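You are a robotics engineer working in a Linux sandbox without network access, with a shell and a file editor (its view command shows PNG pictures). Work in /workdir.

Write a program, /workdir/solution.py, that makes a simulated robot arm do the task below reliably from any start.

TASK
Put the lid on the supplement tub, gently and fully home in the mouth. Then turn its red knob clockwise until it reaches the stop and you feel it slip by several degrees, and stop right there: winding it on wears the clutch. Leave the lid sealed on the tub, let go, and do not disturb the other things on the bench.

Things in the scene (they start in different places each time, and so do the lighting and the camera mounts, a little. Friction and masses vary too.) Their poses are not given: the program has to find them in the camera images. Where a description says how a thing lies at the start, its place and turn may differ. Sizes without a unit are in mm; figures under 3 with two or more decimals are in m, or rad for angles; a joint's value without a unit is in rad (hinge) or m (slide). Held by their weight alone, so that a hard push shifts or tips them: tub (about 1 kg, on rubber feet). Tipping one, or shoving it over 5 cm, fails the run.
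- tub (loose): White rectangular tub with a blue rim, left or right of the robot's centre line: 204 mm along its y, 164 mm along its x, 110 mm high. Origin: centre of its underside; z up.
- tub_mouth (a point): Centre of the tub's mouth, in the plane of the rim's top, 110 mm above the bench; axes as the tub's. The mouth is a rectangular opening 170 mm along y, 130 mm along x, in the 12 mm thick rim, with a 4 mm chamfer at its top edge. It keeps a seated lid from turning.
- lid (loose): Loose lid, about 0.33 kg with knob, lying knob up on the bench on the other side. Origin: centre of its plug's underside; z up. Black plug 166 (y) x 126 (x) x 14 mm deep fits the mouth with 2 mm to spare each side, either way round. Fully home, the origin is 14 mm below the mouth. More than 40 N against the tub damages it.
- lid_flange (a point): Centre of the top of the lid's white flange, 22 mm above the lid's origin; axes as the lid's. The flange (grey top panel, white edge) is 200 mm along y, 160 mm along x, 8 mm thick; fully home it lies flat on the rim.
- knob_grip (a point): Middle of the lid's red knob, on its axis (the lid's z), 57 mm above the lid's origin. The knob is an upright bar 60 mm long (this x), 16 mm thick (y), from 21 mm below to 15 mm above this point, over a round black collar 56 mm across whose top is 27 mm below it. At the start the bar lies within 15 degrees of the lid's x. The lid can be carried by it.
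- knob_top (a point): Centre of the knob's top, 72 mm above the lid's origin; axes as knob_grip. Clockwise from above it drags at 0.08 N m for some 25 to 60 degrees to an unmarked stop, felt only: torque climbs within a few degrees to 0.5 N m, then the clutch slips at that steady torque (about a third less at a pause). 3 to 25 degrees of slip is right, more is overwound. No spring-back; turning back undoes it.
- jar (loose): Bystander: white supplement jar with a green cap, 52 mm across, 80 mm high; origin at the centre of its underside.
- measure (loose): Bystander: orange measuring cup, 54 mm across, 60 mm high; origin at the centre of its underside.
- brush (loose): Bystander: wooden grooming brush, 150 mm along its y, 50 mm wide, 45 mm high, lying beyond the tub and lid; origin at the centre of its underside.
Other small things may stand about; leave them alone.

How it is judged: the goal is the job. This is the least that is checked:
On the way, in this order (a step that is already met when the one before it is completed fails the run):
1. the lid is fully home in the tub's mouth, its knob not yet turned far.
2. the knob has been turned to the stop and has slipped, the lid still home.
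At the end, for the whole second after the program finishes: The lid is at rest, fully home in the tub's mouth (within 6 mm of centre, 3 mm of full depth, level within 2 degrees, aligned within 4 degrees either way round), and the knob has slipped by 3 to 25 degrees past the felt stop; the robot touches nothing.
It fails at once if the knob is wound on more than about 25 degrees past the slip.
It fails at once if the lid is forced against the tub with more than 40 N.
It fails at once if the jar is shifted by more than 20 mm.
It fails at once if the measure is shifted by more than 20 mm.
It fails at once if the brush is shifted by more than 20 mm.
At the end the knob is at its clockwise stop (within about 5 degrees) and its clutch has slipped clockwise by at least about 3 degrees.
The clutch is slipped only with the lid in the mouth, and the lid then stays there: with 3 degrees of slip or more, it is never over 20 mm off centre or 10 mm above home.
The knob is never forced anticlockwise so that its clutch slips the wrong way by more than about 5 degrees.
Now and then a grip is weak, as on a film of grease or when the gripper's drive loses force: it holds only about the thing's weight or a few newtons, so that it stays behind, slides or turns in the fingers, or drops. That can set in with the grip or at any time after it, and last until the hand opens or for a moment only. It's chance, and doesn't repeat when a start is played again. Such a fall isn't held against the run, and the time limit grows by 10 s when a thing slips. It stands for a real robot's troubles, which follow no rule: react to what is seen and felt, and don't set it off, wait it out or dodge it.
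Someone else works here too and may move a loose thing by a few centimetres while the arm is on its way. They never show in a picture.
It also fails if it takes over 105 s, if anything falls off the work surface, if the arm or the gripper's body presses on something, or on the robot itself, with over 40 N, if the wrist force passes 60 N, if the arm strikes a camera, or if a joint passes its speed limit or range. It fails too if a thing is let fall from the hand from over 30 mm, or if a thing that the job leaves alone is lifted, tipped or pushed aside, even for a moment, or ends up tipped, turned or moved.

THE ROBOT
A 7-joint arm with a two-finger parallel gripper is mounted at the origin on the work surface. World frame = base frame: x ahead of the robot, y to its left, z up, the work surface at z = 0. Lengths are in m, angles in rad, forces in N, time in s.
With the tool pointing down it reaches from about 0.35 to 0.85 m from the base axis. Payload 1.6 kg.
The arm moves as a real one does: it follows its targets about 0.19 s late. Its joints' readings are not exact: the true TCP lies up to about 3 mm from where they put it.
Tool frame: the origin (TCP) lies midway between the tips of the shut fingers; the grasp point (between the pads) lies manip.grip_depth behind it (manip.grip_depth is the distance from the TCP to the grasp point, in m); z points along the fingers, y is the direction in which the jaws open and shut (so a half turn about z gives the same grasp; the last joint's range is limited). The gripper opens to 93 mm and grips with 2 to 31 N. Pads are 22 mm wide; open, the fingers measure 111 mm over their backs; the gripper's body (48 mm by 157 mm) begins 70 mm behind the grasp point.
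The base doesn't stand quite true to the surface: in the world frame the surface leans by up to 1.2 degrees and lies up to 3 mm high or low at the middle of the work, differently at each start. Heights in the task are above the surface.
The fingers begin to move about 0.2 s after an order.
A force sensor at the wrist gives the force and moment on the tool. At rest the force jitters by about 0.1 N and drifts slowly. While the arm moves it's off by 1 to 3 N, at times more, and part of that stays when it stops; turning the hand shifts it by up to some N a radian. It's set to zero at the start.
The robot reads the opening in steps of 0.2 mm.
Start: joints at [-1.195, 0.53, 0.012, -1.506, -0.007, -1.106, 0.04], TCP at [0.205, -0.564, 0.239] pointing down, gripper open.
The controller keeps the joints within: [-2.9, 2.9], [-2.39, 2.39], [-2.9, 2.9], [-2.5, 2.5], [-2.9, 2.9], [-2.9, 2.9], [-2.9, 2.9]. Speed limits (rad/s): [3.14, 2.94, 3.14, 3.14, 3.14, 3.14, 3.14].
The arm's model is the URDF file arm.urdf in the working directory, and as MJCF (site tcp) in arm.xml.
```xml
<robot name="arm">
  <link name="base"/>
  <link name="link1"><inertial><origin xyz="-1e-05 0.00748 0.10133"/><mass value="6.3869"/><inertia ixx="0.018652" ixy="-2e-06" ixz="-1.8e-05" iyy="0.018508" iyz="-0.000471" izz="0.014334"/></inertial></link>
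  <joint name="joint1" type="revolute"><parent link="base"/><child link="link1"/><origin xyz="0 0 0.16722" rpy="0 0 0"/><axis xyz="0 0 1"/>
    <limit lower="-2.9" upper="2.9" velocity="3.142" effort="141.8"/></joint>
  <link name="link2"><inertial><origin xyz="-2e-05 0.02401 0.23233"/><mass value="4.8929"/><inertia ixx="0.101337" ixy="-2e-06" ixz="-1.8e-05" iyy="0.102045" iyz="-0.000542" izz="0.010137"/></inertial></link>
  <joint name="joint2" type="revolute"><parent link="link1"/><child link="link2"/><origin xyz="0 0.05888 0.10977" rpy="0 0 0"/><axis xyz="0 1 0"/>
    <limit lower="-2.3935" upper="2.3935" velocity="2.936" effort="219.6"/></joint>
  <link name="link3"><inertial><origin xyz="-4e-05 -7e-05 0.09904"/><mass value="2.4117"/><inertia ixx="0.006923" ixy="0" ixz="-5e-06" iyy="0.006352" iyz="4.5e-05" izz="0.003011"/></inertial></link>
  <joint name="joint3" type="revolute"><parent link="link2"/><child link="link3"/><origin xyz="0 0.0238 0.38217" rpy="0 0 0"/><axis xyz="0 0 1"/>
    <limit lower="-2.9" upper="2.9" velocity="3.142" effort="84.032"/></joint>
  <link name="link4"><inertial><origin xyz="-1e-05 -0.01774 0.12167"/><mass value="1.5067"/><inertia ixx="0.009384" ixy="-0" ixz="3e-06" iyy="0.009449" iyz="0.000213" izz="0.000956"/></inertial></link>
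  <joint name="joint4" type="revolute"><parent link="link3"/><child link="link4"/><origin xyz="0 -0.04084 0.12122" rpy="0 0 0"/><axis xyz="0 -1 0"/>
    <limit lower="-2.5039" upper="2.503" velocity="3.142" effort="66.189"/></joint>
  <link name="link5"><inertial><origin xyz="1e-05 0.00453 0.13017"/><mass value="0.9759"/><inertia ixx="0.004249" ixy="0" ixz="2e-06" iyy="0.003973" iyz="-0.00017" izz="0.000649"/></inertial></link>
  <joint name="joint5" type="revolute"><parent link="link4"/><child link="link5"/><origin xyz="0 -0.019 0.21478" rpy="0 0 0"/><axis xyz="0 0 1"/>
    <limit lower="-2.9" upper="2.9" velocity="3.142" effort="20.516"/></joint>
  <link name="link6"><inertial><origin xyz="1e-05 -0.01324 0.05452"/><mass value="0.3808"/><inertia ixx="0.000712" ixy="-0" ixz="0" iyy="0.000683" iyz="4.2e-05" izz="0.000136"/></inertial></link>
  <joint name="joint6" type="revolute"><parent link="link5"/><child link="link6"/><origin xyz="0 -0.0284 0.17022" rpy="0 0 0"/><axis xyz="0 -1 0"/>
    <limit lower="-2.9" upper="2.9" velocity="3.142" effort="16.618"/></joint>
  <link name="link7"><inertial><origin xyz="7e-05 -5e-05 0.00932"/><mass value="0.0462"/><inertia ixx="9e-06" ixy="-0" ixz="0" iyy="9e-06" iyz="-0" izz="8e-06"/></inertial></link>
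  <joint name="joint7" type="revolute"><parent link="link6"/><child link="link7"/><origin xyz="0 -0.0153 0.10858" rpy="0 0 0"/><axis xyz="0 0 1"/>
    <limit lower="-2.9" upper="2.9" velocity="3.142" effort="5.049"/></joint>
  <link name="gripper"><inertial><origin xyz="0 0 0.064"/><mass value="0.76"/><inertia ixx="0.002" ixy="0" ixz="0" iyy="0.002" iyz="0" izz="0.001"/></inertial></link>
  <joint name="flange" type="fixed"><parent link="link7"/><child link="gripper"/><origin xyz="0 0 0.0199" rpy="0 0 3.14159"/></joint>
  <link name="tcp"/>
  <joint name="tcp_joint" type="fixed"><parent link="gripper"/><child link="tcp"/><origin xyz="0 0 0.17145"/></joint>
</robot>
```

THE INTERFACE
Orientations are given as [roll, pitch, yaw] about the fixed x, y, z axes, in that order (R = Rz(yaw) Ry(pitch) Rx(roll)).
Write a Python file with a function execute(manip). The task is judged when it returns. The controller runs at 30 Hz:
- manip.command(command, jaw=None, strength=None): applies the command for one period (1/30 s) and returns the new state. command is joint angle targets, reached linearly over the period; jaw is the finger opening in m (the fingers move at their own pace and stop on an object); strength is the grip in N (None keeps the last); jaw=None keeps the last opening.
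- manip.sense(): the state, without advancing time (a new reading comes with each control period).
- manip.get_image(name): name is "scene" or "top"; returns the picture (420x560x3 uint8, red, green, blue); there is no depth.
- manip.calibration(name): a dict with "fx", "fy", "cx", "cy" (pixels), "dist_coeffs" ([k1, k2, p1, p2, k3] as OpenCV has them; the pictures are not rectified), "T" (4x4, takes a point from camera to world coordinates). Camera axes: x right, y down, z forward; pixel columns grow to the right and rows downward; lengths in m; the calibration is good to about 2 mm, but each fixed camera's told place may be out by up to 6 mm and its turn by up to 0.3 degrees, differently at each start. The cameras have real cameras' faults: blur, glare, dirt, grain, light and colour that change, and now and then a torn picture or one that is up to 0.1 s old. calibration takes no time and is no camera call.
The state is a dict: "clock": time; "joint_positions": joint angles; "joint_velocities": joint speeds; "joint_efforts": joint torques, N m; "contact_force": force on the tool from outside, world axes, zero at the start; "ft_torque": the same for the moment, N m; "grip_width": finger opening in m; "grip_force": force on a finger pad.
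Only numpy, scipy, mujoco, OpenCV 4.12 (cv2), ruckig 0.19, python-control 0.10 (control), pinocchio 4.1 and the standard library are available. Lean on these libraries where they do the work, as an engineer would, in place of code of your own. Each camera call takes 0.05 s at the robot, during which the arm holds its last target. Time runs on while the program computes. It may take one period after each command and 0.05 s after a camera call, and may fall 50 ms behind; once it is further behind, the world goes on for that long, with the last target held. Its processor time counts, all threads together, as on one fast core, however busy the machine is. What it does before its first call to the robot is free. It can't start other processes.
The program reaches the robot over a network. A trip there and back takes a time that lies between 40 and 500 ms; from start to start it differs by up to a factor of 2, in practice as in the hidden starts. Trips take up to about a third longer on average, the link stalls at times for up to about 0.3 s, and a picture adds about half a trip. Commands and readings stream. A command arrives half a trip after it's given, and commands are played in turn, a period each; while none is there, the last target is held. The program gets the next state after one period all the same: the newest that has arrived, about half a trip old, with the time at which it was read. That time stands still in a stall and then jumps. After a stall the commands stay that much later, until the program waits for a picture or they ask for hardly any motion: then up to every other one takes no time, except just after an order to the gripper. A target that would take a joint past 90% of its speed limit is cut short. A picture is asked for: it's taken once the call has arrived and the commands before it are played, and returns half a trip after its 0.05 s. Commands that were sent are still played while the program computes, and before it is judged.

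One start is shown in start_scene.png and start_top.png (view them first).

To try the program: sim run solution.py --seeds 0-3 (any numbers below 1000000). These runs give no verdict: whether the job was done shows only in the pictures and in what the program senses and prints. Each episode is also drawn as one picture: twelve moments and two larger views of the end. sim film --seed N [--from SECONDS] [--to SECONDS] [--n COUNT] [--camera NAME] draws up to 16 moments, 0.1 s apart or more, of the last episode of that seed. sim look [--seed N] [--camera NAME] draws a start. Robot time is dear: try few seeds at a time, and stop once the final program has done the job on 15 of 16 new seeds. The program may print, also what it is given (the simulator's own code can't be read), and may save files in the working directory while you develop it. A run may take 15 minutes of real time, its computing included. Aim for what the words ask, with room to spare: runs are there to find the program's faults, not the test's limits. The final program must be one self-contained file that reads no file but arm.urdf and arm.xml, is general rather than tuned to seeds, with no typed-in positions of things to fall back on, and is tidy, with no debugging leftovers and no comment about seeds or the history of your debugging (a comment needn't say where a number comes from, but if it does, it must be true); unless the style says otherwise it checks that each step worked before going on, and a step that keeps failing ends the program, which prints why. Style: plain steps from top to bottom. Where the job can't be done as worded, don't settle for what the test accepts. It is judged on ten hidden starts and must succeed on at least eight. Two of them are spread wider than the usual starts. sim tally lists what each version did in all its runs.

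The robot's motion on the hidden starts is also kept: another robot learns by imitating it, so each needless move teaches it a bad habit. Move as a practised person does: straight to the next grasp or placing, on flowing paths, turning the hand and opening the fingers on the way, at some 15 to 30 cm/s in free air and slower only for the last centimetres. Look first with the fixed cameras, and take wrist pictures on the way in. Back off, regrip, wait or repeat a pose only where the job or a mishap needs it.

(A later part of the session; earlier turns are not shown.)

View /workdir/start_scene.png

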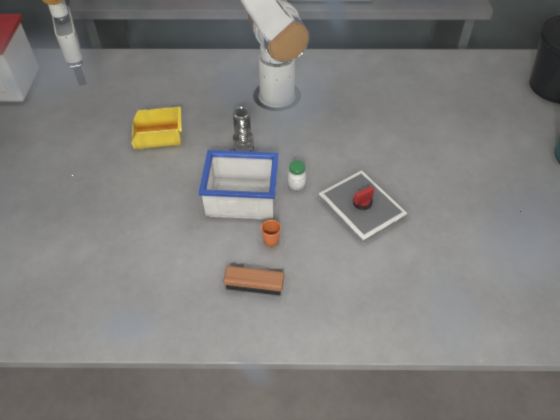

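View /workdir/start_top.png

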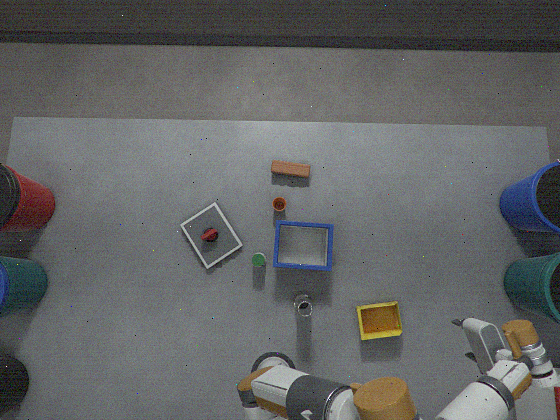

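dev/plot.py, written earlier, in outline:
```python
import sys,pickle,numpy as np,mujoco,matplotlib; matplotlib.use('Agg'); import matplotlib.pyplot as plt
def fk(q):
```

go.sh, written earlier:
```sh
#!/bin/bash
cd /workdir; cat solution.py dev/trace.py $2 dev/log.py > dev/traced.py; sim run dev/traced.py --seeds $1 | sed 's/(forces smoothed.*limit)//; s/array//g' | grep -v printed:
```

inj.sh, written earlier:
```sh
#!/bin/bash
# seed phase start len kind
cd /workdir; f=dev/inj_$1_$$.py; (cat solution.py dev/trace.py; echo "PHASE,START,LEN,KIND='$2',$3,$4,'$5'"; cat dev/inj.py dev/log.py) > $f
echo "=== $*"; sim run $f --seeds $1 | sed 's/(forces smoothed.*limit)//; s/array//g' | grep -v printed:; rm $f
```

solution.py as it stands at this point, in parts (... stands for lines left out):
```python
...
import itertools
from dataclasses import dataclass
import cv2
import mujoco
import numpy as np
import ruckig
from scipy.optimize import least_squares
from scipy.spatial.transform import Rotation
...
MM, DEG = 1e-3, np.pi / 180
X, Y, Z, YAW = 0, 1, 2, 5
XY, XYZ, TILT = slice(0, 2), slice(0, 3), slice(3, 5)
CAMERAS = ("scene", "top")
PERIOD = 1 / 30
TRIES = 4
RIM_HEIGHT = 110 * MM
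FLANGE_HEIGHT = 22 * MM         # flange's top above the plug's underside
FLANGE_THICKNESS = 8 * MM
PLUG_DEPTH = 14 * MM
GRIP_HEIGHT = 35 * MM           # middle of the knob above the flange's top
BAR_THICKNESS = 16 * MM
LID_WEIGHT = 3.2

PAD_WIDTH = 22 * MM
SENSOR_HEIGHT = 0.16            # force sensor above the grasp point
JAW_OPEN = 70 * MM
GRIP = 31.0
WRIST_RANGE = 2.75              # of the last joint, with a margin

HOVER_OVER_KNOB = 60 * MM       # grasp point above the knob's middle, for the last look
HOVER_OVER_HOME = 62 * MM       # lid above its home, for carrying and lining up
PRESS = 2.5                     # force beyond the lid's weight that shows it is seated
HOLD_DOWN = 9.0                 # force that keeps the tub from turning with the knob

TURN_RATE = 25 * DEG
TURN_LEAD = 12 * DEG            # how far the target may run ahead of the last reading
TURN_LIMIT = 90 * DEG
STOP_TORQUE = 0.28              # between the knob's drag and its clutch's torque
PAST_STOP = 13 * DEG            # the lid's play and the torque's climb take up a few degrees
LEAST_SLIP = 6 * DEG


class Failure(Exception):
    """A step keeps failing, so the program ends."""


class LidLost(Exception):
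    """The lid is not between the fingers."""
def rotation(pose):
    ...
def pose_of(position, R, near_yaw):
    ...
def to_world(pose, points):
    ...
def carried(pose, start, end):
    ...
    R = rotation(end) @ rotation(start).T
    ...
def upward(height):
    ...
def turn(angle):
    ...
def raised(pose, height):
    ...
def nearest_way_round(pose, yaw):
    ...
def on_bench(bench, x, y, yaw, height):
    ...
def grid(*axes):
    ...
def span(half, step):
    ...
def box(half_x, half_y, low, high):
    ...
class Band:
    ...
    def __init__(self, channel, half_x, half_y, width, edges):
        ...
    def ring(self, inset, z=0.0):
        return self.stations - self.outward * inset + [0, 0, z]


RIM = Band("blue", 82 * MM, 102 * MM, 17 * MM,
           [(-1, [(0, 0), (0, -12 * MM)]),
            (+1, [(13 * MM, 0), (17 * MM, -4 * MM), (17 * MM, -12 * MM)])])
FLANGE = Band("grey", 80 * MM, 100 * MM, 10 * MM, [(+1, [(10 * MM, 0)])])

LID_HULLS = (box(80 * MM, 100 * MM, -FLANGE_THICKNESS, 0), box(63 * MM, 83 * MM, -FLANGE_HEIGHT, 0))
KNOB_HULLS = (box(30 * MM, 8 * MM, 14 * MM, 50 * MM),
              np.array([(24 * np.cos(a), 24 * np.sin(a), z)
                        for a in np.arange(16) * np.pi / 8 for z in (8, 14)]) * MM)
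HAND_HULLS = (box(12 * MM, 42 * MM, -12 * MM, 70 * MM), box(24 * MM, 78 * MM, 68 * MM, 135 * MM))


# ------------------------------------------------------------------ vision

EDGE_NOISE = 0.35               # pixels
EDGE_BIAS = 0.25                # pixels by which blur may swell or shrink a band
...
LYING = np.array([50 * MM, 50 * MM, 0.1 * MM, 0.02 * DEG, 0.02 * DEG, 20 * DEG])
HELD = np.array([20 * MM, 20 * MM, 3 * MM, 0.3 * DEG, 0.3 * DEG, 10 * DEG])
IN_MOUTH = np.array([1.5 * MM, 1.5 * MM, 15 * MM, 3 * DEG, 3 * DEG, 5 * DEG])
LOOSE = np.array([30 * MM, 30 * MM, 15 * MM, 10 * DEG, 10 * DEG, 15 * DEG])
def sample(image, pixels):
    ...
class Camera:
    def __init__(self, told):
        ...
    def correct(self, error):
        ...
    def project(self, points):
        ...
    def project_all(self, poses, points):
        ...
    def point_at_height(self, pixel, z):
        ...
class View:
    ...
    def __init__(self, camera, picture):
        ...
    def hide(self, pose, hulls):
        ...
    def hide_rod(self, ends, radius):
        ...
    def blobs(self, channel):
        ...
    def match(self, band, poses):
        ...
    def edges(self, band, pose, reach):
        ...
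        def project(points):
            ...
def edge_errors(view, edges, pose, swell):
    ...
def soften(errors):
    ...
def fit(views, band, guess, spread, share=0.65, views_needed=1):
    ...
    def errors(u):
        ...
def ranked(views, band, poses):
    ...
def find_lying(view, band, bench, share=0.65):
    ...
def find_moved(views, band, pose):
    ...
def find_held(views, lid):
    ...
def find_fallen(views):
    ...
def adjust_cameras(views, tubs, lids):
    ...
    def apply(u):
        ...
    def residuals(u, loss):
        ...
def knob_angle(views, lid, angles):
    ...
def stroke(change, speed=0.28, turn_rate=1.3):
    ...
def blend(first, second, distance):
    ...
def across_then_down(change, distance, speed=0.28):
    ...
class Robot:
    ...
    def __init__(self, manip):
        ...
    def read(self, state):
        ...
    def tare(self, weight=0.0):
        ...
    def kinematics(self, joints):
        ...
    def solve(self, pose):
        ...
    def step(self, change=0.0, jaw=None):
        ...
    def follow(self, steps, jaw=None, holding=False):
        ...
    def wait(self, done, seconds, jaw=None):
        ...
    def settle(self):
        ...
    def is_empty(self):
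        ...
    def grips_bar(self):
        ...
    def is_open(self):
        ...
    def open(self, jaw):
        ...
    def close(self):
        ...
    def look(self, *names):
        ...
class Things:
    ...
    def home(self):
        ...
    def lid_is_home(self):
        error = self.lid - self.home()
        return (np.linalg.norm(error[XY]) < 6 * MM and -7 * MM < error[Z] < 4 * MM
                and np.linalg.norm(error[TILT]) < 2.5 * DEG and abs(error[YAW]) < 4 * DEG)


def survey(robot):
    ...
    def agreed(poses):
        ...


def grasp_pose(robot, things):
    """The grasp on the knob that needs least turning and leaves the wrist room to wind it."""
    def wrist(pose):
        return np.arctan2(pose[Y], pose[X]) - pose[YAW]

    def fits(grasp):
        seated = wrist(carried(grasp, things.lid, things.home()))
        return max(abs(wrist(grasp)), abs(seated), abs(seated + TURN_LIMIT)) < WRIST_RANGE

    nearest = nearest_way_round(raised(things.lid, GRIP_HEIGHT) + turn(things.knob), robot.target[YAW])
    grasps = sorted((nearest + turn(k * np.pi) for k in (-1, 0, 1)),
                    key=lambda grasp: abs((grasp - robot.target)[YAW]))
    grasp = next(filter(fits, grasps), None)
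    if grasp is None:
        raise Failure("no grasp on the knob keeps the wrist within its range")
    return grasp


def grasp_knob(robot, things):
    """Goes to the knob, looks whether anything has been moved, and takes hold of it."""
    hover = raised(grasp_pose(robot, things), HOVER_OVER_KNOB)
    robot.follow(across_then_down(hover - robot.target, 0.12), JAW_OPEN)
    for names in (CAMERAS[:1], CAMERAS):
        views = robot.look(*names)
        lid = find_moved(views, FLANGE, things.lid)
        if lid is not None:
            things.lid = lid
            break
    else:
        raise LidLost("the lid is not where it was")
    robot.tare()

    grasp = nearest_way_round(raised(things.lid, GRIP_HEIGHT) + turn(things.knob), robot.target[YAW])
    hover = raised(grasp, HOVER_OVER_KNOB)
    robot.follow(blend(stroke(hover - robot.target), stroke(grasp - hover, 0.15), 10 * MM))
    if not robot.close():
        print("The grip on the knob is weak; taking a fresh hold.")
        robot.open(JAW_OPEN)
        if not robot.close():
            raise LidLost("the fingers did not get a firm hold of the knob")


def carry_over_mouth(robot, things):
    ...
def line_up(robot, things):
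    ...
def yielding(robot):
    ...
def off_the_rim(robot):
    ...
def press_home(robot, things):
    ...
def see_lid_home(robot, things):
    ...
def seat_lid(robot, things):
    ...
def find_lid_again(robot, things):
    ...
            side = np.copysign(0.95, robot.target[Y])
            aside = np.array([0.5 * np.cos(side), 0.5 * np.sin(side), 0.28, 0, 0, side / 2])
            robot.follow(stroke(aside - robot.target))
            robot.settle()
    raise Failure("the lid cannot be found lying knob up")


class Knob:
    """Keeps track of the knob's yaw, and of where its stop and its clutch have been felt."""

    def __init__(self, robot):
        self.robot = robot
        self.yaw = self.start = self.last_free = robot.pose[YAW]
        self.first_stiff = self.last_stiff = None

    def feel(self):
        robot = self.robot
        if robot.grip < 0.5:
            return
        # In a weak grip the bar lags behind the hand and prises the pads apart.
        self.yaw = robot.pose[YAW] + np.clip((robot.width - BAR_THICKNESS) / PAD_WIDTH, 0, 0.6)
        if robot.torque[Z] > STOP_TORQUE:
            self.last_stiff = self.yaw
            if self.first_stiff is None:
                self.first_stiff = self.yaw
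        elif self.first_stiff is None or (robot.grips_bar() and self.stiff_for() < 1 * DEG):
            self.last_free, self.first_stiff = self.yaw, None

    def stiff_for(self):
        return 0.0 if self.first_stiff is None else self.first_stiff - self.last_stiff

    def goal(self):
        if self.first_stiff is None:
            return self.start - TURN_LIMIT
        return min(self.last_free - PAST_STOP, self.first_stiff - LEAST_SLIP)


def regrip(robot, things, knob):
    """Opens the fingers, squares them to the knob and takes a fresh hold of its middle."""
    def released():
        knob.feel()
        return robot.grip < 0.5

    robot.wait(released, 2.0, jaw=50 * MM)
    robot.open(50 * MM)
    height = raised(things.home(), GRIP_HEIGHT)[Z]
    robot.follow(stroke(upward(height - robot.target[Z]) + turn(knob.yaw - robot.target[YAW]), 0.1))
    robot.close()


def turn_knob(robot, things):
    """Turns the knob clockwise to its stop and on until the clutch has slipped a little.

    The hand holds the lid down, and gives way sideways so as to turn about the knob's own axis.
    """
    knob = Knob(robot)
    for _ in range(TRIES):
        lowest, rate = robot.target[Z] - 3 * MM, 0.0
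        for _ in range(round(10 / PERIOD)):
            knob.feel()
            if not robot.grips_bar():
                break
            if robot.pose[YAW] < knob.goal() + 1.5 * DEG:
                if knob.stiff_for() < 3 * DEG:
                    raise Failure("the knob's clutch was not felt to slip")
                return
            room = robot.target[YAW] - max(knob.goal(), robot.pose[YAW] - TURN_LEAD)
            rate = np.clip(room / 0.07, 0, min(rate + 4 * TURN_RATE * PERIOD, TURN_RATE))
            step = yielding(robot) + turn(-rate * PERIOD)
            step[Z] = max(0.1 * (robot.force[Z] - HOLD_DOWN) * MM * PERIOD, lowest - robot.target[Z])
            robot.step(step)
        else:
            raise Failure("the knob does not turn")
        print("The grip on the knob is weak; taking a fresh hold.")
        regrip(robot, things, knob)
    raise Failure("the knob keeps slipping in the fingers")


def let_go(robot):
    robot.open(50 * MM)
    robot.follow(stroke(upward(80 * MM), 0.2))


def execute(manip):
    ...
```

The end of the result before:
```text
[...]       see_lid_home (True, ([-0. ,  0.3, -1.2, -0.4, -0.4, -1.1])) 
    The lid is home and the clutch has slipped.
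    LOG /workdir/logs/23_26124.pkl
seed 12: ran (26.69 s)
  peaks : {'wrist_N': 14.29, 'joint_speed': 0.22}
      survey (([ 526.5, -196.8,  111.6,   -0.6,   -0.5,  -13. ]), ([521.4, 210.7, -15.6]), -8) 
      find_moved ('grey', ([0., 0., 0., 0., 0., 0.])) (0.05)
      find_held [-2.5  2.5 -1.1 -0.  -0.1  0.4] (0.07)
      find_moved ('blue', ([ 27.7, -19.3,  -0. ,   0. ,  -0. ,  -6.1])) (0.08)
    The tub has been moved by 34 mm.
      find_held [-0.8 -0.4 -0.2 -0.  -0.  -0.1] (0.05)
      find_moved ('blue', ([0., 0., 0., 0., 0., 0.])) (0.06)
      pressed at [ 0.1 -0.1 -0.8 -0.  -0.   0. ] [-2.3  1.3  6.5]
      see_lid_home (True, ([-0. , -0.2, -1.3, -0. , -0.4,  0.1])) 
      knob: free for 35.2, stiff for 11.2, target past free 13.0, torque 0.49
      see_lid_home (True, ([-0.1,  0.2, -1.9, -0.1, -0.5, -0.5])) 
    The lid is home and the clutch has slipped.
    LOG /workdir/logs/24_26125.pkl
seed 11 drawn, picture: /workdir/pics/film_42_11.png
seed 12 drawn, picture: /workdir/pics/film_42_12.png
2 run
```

```bash
cd /workdir; python dev/plot.py 17 99 logs/20_23602.pkl logs/22_25251.pkl logs/23_26124.pkl; python - <<'E'
import sys; sys.path.insert(0,'dev')
import plot,numpy as np
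for f,t in(('11_11818',3.7),('13_11874',5.1)):
    L,c,p,g=plot.load(f'logs/{f}.pkl'); k=L['ims'][2][1]; goal=c[k-1,:3]-[0,0,60]
    print(f,(p[k-1,:3]-goal).round(),g('clock')[k-3:k+1])
E
```

View /workdir/pics/plot.png

```text
11_11818 [-12. -16. 160.] [3.5583 3.6333 3.6667 4.2917]
13_11874 [-10. -17. 154.] [5.025  5.0583 5.0917 5.7917]
```

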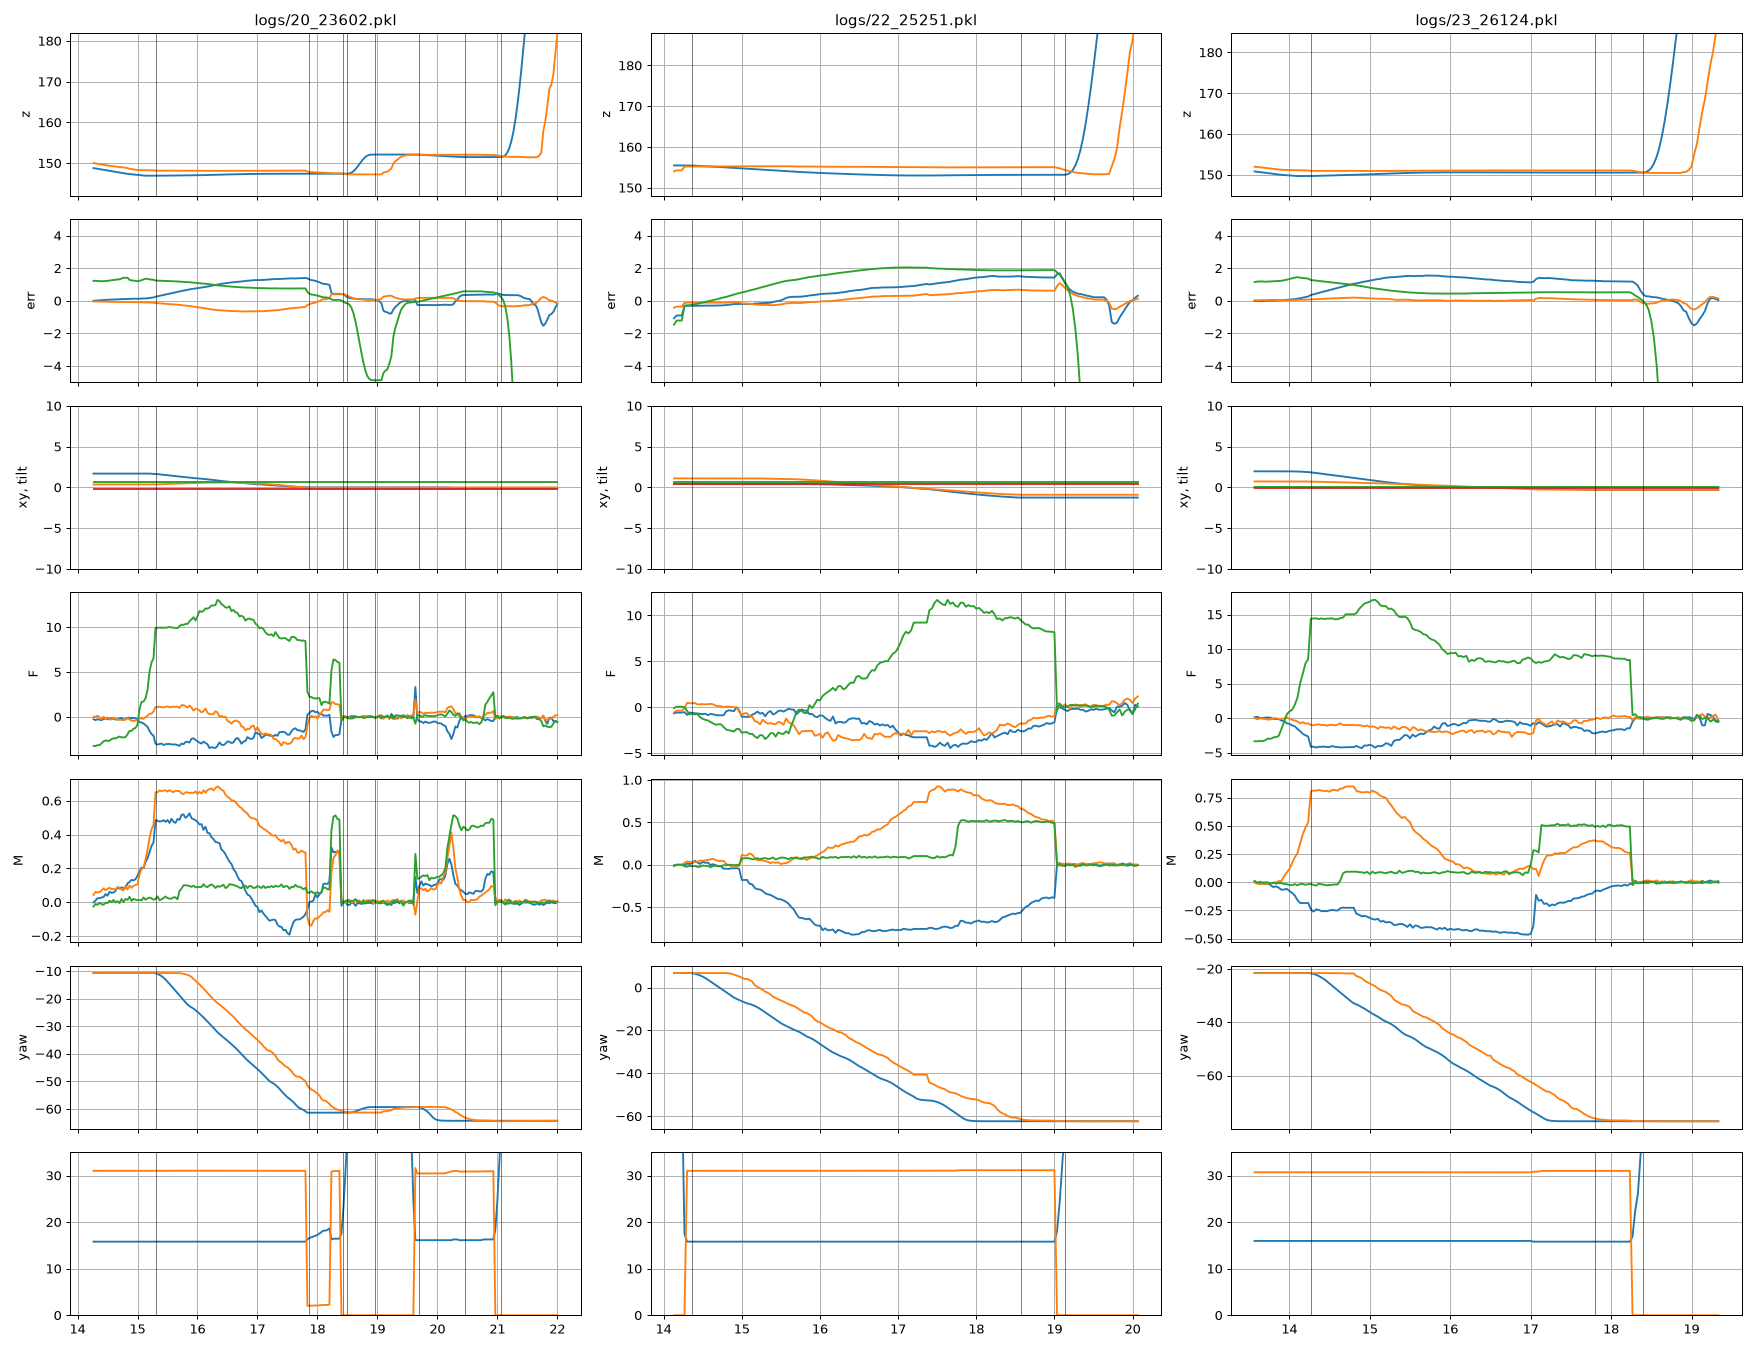

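```bash
cd /workdir; python - <<'E'
s=open('/workdir/solution.py').read()
def rep(a,b):
    global s
    assert s.count(a)==1,a
    s=s.replace(a,b)
def between(a,b,new):
    global s
    i,j=s.index(a),s.index(b); s=s[:i]+new+s[j:]
rep("HOLD_DOWN = 9.0 ","HOLD_DOWN = 11.0")
rep("JAW_OPEN = 70 * MM","JAW_OPEN = 84 * MM")
rep("box(12 * MM, 42 * MM, -12","box(12 * MM, 50 * MM, -12")
rep("LEAST_SLIP = 6 * DEG\n","LEAST_SLIP = 6 * DEG\nMOST_PAST_STOP = 21 * DEG\n")
rep("abs(error[YAW]) < 4 * DEG)","abs(error[YAW]) < 8 * DEG)")
between("    def fits(grasp)","def grasp_knob",'''    def cost(grasp):
        seated = wrist(carried(grasp, things.lid, things.home()))
        widest = max(abs(wrist(grasp)), abs(seated), abs(seated + TURN_LIMIT))
        return max(widest, WRIST_RANGE), abs((grasp - robot.target)[YAW])

    nearest = nearest_way_round(raised(things.lid, GRIP_HEIGHT) + turn(things.knob), robot.target[YAW])
    return min((nearest + turn(k * np.pi) for k in (-1, 0, 1)), key=cost)


''')
between("class Knob:","def regrip",'''class Knob:
    """Keeps track of the knob's yaw, and of where its stop and its clutch have been felt."""

    def __init__(self, robot):
        self.robot = robot
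        self.yaw = self.start = self.last_free = self.last_stiff = robot.pose[YAW]
        self.first_stiff = None
        self.doubtful = 0.0     # turned stiffly without holding down: the tub may have gone along

    def feel(self):
        robot = self.robot
        if robot.grip < 0.5:
            return
        # In a weak grip the bar lags behind the hand and prises the pads apart.
        self.yaw = robot.pose[YAW] + np.clip((robot.width - BAR_THICKNESS) / PAD_WIDTH, 0, 0.6)
        if robot.torque[Z] > STOP_TORQUE:
            if self.first_stiff is None:
                self.first_stiff = self.yaw
            if robot.force[Z] < HOLD_DOWN / 3:
                self.doubtful += max(self.last_stiff - self.yaw, 0)
            self.last_stiff = min(self.last_stiff, self.yaw)
        elif self.first_stiff is None or (robot.grips_bar() and self.stiff_for() < 1 * DEG
                                          and self.yaw < self.first_stiff - 2 * DEG):
            self.last_free = self.last_stiff = self.yaw
            self.first_stiff, self.doubtful = None, 0.0

    def stiff_for(self):
        return 0.0 if self.first_stiff is None else self.first_stiff - self.last_stiff

    def goal(self):
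        if self.first_stiff is None:
            return self.start - TURN_LIMIT
        goal = min(self.last_free - PAST_STOP, self.first_stiff - LEAST_SLIP) - self.doubtful
        return max(goal, self.last_free - MOST_PAST_STOP)


''')
between("def turn_knob","def let_go",'''def wind(robot, knob):
    """Turns the knob to its goal. False if the grip gives way first.

    The hand holds the lid down, and gives way sideways so as to turn about the knob's own axis.
    """
    height, rate = robot.pose[Z], 0.0
    for _ in range(round(12 / PERIOD)):
        knob.feel()
        if not robot.grips_bar() or robot.pose[Z] < height - 3 * MM:
            return False
        if robot.pose[YAW] < knob.goal() + 1.5 * DEG:
            return True
        room = robot.target[YAW] - max(knob.goal(), robot.pose[YAW] - TURN_LEAD)
        allowed = TURN_RATE * np.interp(robot.force[Z] / HOLD_DOWN, [0.35, 0.65], [0, 1])
        rate = np.clip(room / 0.07, 0, min(rate + 4 * TURN_RATE * PERIOD, allowed))
        rise = max(0.11 * MM * (robot.force[Z] - HOLD_DOWN) * PERIOD,
                   robot.pose[Z] - 4 * MM - robot.target[Z])
        robot.step(yielding(robot) + upward(rise) + turn(-rate * PERIOD))
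    raise Failure("the knob does not turn")


def turn_knob(robot, things):
    """Turns the knob clockwise to its stop and on until the clutch has slipped a little."""
    knob = Knob(robot)
    for _ in range(TRIES):
        if wind(robot, knob):
            if knob.stiff_for() < 3 * DEG:
                raise Failure("the knob's clutch was not felt to slip")
            return
        print("The grip on the knob is weak; taking a fresh hold.")
        regrip(robot, things, knob)
    raise Failure("the knob keeps slipping in the fingers")


''')
open('/workdir/solution.py','w').write(s)
E
dev/inj.sh 7 turn_knob 66 999 weak;  dev/inj.sh 5 turn_knob 50 9 weak; dev/go.sh 100-107
```

```text
=== 7 turn_knob 66 999 weak
seed 7: ran (28.33 s, 0.06 s of it while the program computed)
  peaks : {'wrist_N': 14.03, 'joint_speed': 0.23}
      survey (([ 525.1, -175.6,  109.1,    0.4,   -0.3,  -10.9]), ([539.2, 308. ,  68.4]), 0) 
      find_moved ('grey', ([0., 0., 0., 0., 0., 0.])) (0.05)
      find_held [-3.3  0.2  2.5 -0.3 -0.1 -0.2] (0.09)
      find_moved ('blue', ([0., 0., 0., 0., 0., 0.])) (0.11)
      pressed at [ 0.1 -0.1 -1.5 -0.  -0.  -0. ] [-1.6  0.2  5.3]
      see_lid_home (True, ([ 0. , -0.5, -2.1,  0.5, -0.4, -0. ])) 
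    The grip on the knob is weak; taking a fresh hold.
      knob: free for 40.8, stiff for 5.1, target past free 13.0, torque 0.51
      see_lid_home (True, ([-0.1,  0.1, -1. ,  0.5, -0.4, -1.6])) 
    The lid is home and the clutch has slipped.
    LOG /workdir/logs/25_28133.pkl
seed 7 drawn, picture: /workdir/pics/film_43_7.png
1 run
=== 5 turn_knob 50 9 weak
seed 5: ran (28.61 s, 0.19 s of it while the program computed)
  peaks : {'wrist_N': 14.83, 'joint_speed': 0.24}
      survey (([ 489.1, -269.8,  106.9,    0.6,   -0. ,   -8.6]), ([614.7,  79.4, -29.1]), -10) 
      find_moved ('grey', ([0., 0., 0., 0., 0., 0.])) (0.04)
      find_held [-4.6 -2.9 -0.1 -0.   0.1  0.7] (0.06)
      find_moved ('blue', ([0., 0., 0., 0., 0., 0.])) (0.07)
      pressed at [ 0.2 -0.1 -1.5 -0.  -0.   0. ] [-1.8  1.1  6.6]
      see_lid_home (True, ([ 0. , -0.4, -1.3,  0.2, -0.1,  0.1])) 
    The grip on the knob is weak; taking a fresh hold.
      knob: free for 35.3, stiff for 11.1, target past free 13.0, torque 0.51
      see_lid_home (True, ([-0.1,  0.3, -2.7,  0.1, -0.1, -0.7])) 
    The lid is home and the clutch has slipped.
    LOG /workdir/logs/26_29010.pkl
seed 5 drawn, picture: /workdir/pics/film_44_5.png
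1 run
seed 100: ran (21.22 s, 0.12 s of it while the program computed)
  peaks : {'wrist_N': 10.78, 'joint_speed': 0.54}
      survey (([598.7,  90.3, 110.4,  -0.1,   0.2, -18.4]), ([ 556.8, -216.2,   60.8]), 8) 
      find_moved ('grey', ([0., 0., 0., 0., 0., 0.])) (0.03)
      find_held [ 7.7 -6.9 -0.6 -0.1 -0.  -0.2] (0.05)
      find_moved ('blue', ([0., 0., 0., 0., 0., 0.])) (0.06)
      pressed at [ 0.2  0.   0.   0.  -0.   0. ] [-1.5  0.7  6.3]
      see_lid_home (True, ([ 0.1,  1. , -0.7, -0.1,  0.3,  0.1])) 
      knob: free for 52.8, stiff for 11.1, target past free 13.0, torque 0.53
      see_lid_home (True, ([-0.1, -1.1,  0. , -0.2,  0.3, -0.4])) 
    The lid is home and the clutch has slipped.
    LOG /workdir/logs/27_29834.pkl
seed 101: ran (25.89 s, 0.18 s of it while the program computed)
  peaks : {'wrist_N': 12.94, 'joint_speed': 0.23}
      survey (([ 605.2, -232.6,  112.4,   -0.5,   -0.6,    3.7]), ([617.1, 177.7, -17.9]), 8) 
      find_moved ('grey', ([0., 0., 0., 0., 0., 0.])) (0.03)
      find_held [-1.  -1.7 -1.6  0.1 -0.   0.2] (0.06)
      find_moved ('blue', ([0., 0., 0., 0., 0., 0.])) (0.08)
      pressed at [ 0.2 -0.1 -1.1 -0.  -0.   0. ] [-2.3  1.5  6.4]
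      see_lid_home (True, ([ 0.2, -0.7, -0.7,  0.4, -0.9, -0.1])) 
      knob: free for 52.1, stiff for 11.1, target past free 13.0, torque 0.50
      see_lid_home (True, ([-0.2,  0.5, -1.8,  0.1, -0.6, -0.9])) 
    The lid is home and the clutch has slipped.
    LOG /workdir/logs/30_29837.pkl
seed 102: ran (22.26 s, 0.06 s of it while the program computed)
  peaks : {'wrist_N': 14.16, 'joint_speed': 0.21}; upsets: ['lid was moved 26 mm at 2.4 s']
      survey (([513.1, 202.8, 113.8,   0.8,  -0.1,  -7.9]), ([ 468.3, -281. ,   -0.7]), 10) 
      find_moved ('grey', ([-23.8,   8.2,  -0. ,  -0. ,  -0. ,  -0.3])) (0.03)
      find_held [-0.5 -1.2 -0.1 -0.1  0.   0.4] (0.05)
      find_moved ('blue', ([0., 0., 0., 0., 0., 0.])) (0.08)
      pressed at [ 0.2  0.1 -0.3  0.  -0.   0. ] [-2.5 -0.8  6.7]
      see_lid_home (True, ([-0. ,  0.9, -0.5,  0.1,  0.1,  0. ])) 
      knob: free for 53.4, stiff for 10.9, target past free 13.0, torque 0.51
      see_lid_home (True, ([ 0.3,  1.9, -0.7,  0.3, -0.2, -0.4])) 
    The lid is home and the clutch has slipped.
    LOG /workdir/logs/28_29838.pkl
seed 103: ran (25.97 s, 0.05 s of it while the program computed)
  peaks : {'wrist_N': 16.29, 'joint_speed': 0.25}; upsets: ['lid was moved 18 mm at 3.9 s']
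      survey (([ 450.8, -173.9,  108.6,    0. ,   -0.5,   14.7]), ([445.9,  78.8,   5.1]), 0) 
      find_moved ('grey', ([  0. , -17.9,   0. ,   0. ,  -0. ,  -0.1])) (0.06)
      find_held [-1.8 -0.1 -1.7 -0.1 -0.  -0.1] (0.05)
      find_moved ('blue', ([0., 0., 0., 0., 0., 0.])) (0.07)
      pressed at [ 0.2 -0.1 -1.2 -0.  -0.   0. ] [-2.5  1.   9. ]
      see_lid_home (True, ([-0.1, -0.4, -1.3,  0.1, -0.2,  0. ])) 
      knob: free for 44.8, stiff for 11.5, target past free 13.0, torque 0.51
      see_lid_home (True, ([-0.4,  1. , -1.7,  0.1, -0.2, -0.5])) 
    The lid is home and the clutch has slipped.
    LOG /workdir/logs/29_29839.pkl
seed 104: ran (20.78 s, 0.13 s of it while the program computed)
  peaks : {'wrist_N': 12.04, 'joint_speed': 0.42}
      survey (([645.3, 286. , 111. ,   0.2,   0.3, -14.9]), ([ 456.2, -187.6,   69.9]), -14) 
      find_moved ('grey', ([0., 0., 0., 0., 0., 0.])) (0.03)
      find_held [ 1.3 -0.9 -2.  -0.1 -0.1 -0.5] (0.06)
      find_moved ('blue', ([0., 0., 0., 0., 0., 0.])) (0.07)
      pressed at [ 0.1  0.1  0.6  0.  -0.   0. ] [-1.5 -0.3  5. ]
      see_lid_home (True, ([ 0. ,  0.5, -1. , -0. ,  0.1, -0.4])) 
      knob: free for 31.0, stiff for 11.1, target past free 13.0, torque 0.50
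      see_lid_home (True, ([ 0.1,  0.6, -1.1,  0. ,  0.2, -1.5])) 
    The lid is home and the clutch has slipped.
    LOG /workdir/logs/32_31206.pkl
seed 105: ran (24.68 s, 0.12 s of it while the program computed)
  peaks : {'wrist_N': 14.16, 'joint_speed': 0.17}; upsets: ['lid was moved 29 mm at 3.5 s']
      survey (([556.1, 212.9, 112.5,   0.3,   0.3,   0. ]), ([ 534.8, -198.9,    1.4]), 8) 
      find_moved ('grey', ([22.2, 18.9,  0. , -0. , -0. ,  0.2])) (0.03)
      find_held [ 2.1  0.4  2.2 -0.  -0.1  0.2] (0.05)
      find_moved ('blue', ([0., 0., 0., 0., 0., 0.])) (0.08)
      pressed at [ 0.3  0.  -0.2  0.  -0.  -0. ] [-2.2  0.1  5.7]
      see_lid_home (True, ([ 0.1,  0.5, -0.1, -0.3,  0.2,  0.2])) 
      knob: free for 51.2, stiff for 9.9, target past free 13.0, torque 0.52
      see_lid_home (True, ([ 0.2,  1.2, -1. , -0.3, -0.2, -0.5])) 
    The lid is home and the clutch has slipped.
    LOG /workdir/logs/33_31209.pkl
seed 106: ran (24.41 s, 0.12 s of it while the program computed)
  peaks : {'wrist_N': 12.45, 'joint_speed': 0.37}
      survey (([ 489.2, -234.9,  107.8,    0.5,   -0.5,   -1.4]), ([625. , 150.2, -56.2]), 14) 
      find_moved ('grey', ([0., 0., 0., 0., 0., 0.])) (0.03)
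      find_held [-4.5 -5.9  0.3 -0.   0.   0.3] (0.05)
      find_moved ('blue', ([0., 0., 0., 0., 0., 0.])) (0.08)
      pressed at [ 0.2 -0.1 -0.9 -0.  -0.   0. ] [-2.1  0.9  6.3]
      see_lid_home (True, ([ 0.1, -0.6, -0.9,  0.1, -0.4,  0. ])) 
      knob: free for 58.0, stiff for 10.9, target past free 13.0, torque 0.51
      see_lid_home (True, ([-0.2,  0.9, -2.2,  0.1, -0.5, -0.5])) 
    The lid is home and the clutch has slipped.
    LOG /workdir/logs/34_31345.pkl
seed 107: ran (14.8 s, 0.23 s of it while the program computed)
  peaks : {'wrist_N': 5.97, 'joint_speed': 0.15}
      survey (([572.5,  95.8, 109.5,  -0.2,   0.4,   9.4]), ([ 632.7, -305.2,  -60. ]), -8) 
      find_moved ('grey', ([0., 0., 0., 0., 0., 0.])) (0.03)
      find_held [-3.5 -7.4 -0.2 -0.   0.   0.2] (0.05)
      find_moved ('blue', None) (0.08)
      find_held [ 0.2  0.7 -0.2  0.   0.   0. ] (0.05)
      find_moved ('blue', None) (0.06)
      find_held [ 0.   0.1 -0.   0.  -0.   0. ] (0.07)
      find_moved ('blue', None) (0.09)
      find_held [-0. -0.  0.  0.  0. -0.] (0.05)
      find_moved ('blue', None) (0.08)
    Stopped: the cameras do not show the held lid and the tub's mouth.
    LOG /workdir/logs/31_31519.pkl
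seed 100 drawn, picture: /workdir/pics/film_52_100.png
seed 101 drawn, picture: /workdir/pics/film_52_101.png
seed 102 drawn, picture: /workdir/pics/film_52_102.png
seed 103 drawn, picture: /workdir/pics/film_52_103.png
seed 104 drawn, picture: /workdir/pics/film_52_104.png
seed 105 drawn, picture: /workdir/pics/film_52_105.png
seed 106 drawn, picture: /workdir/pics/film_52_106.png
seed 107 drawn, picture: /workdir/pics/film_52_107.png
8 run
```

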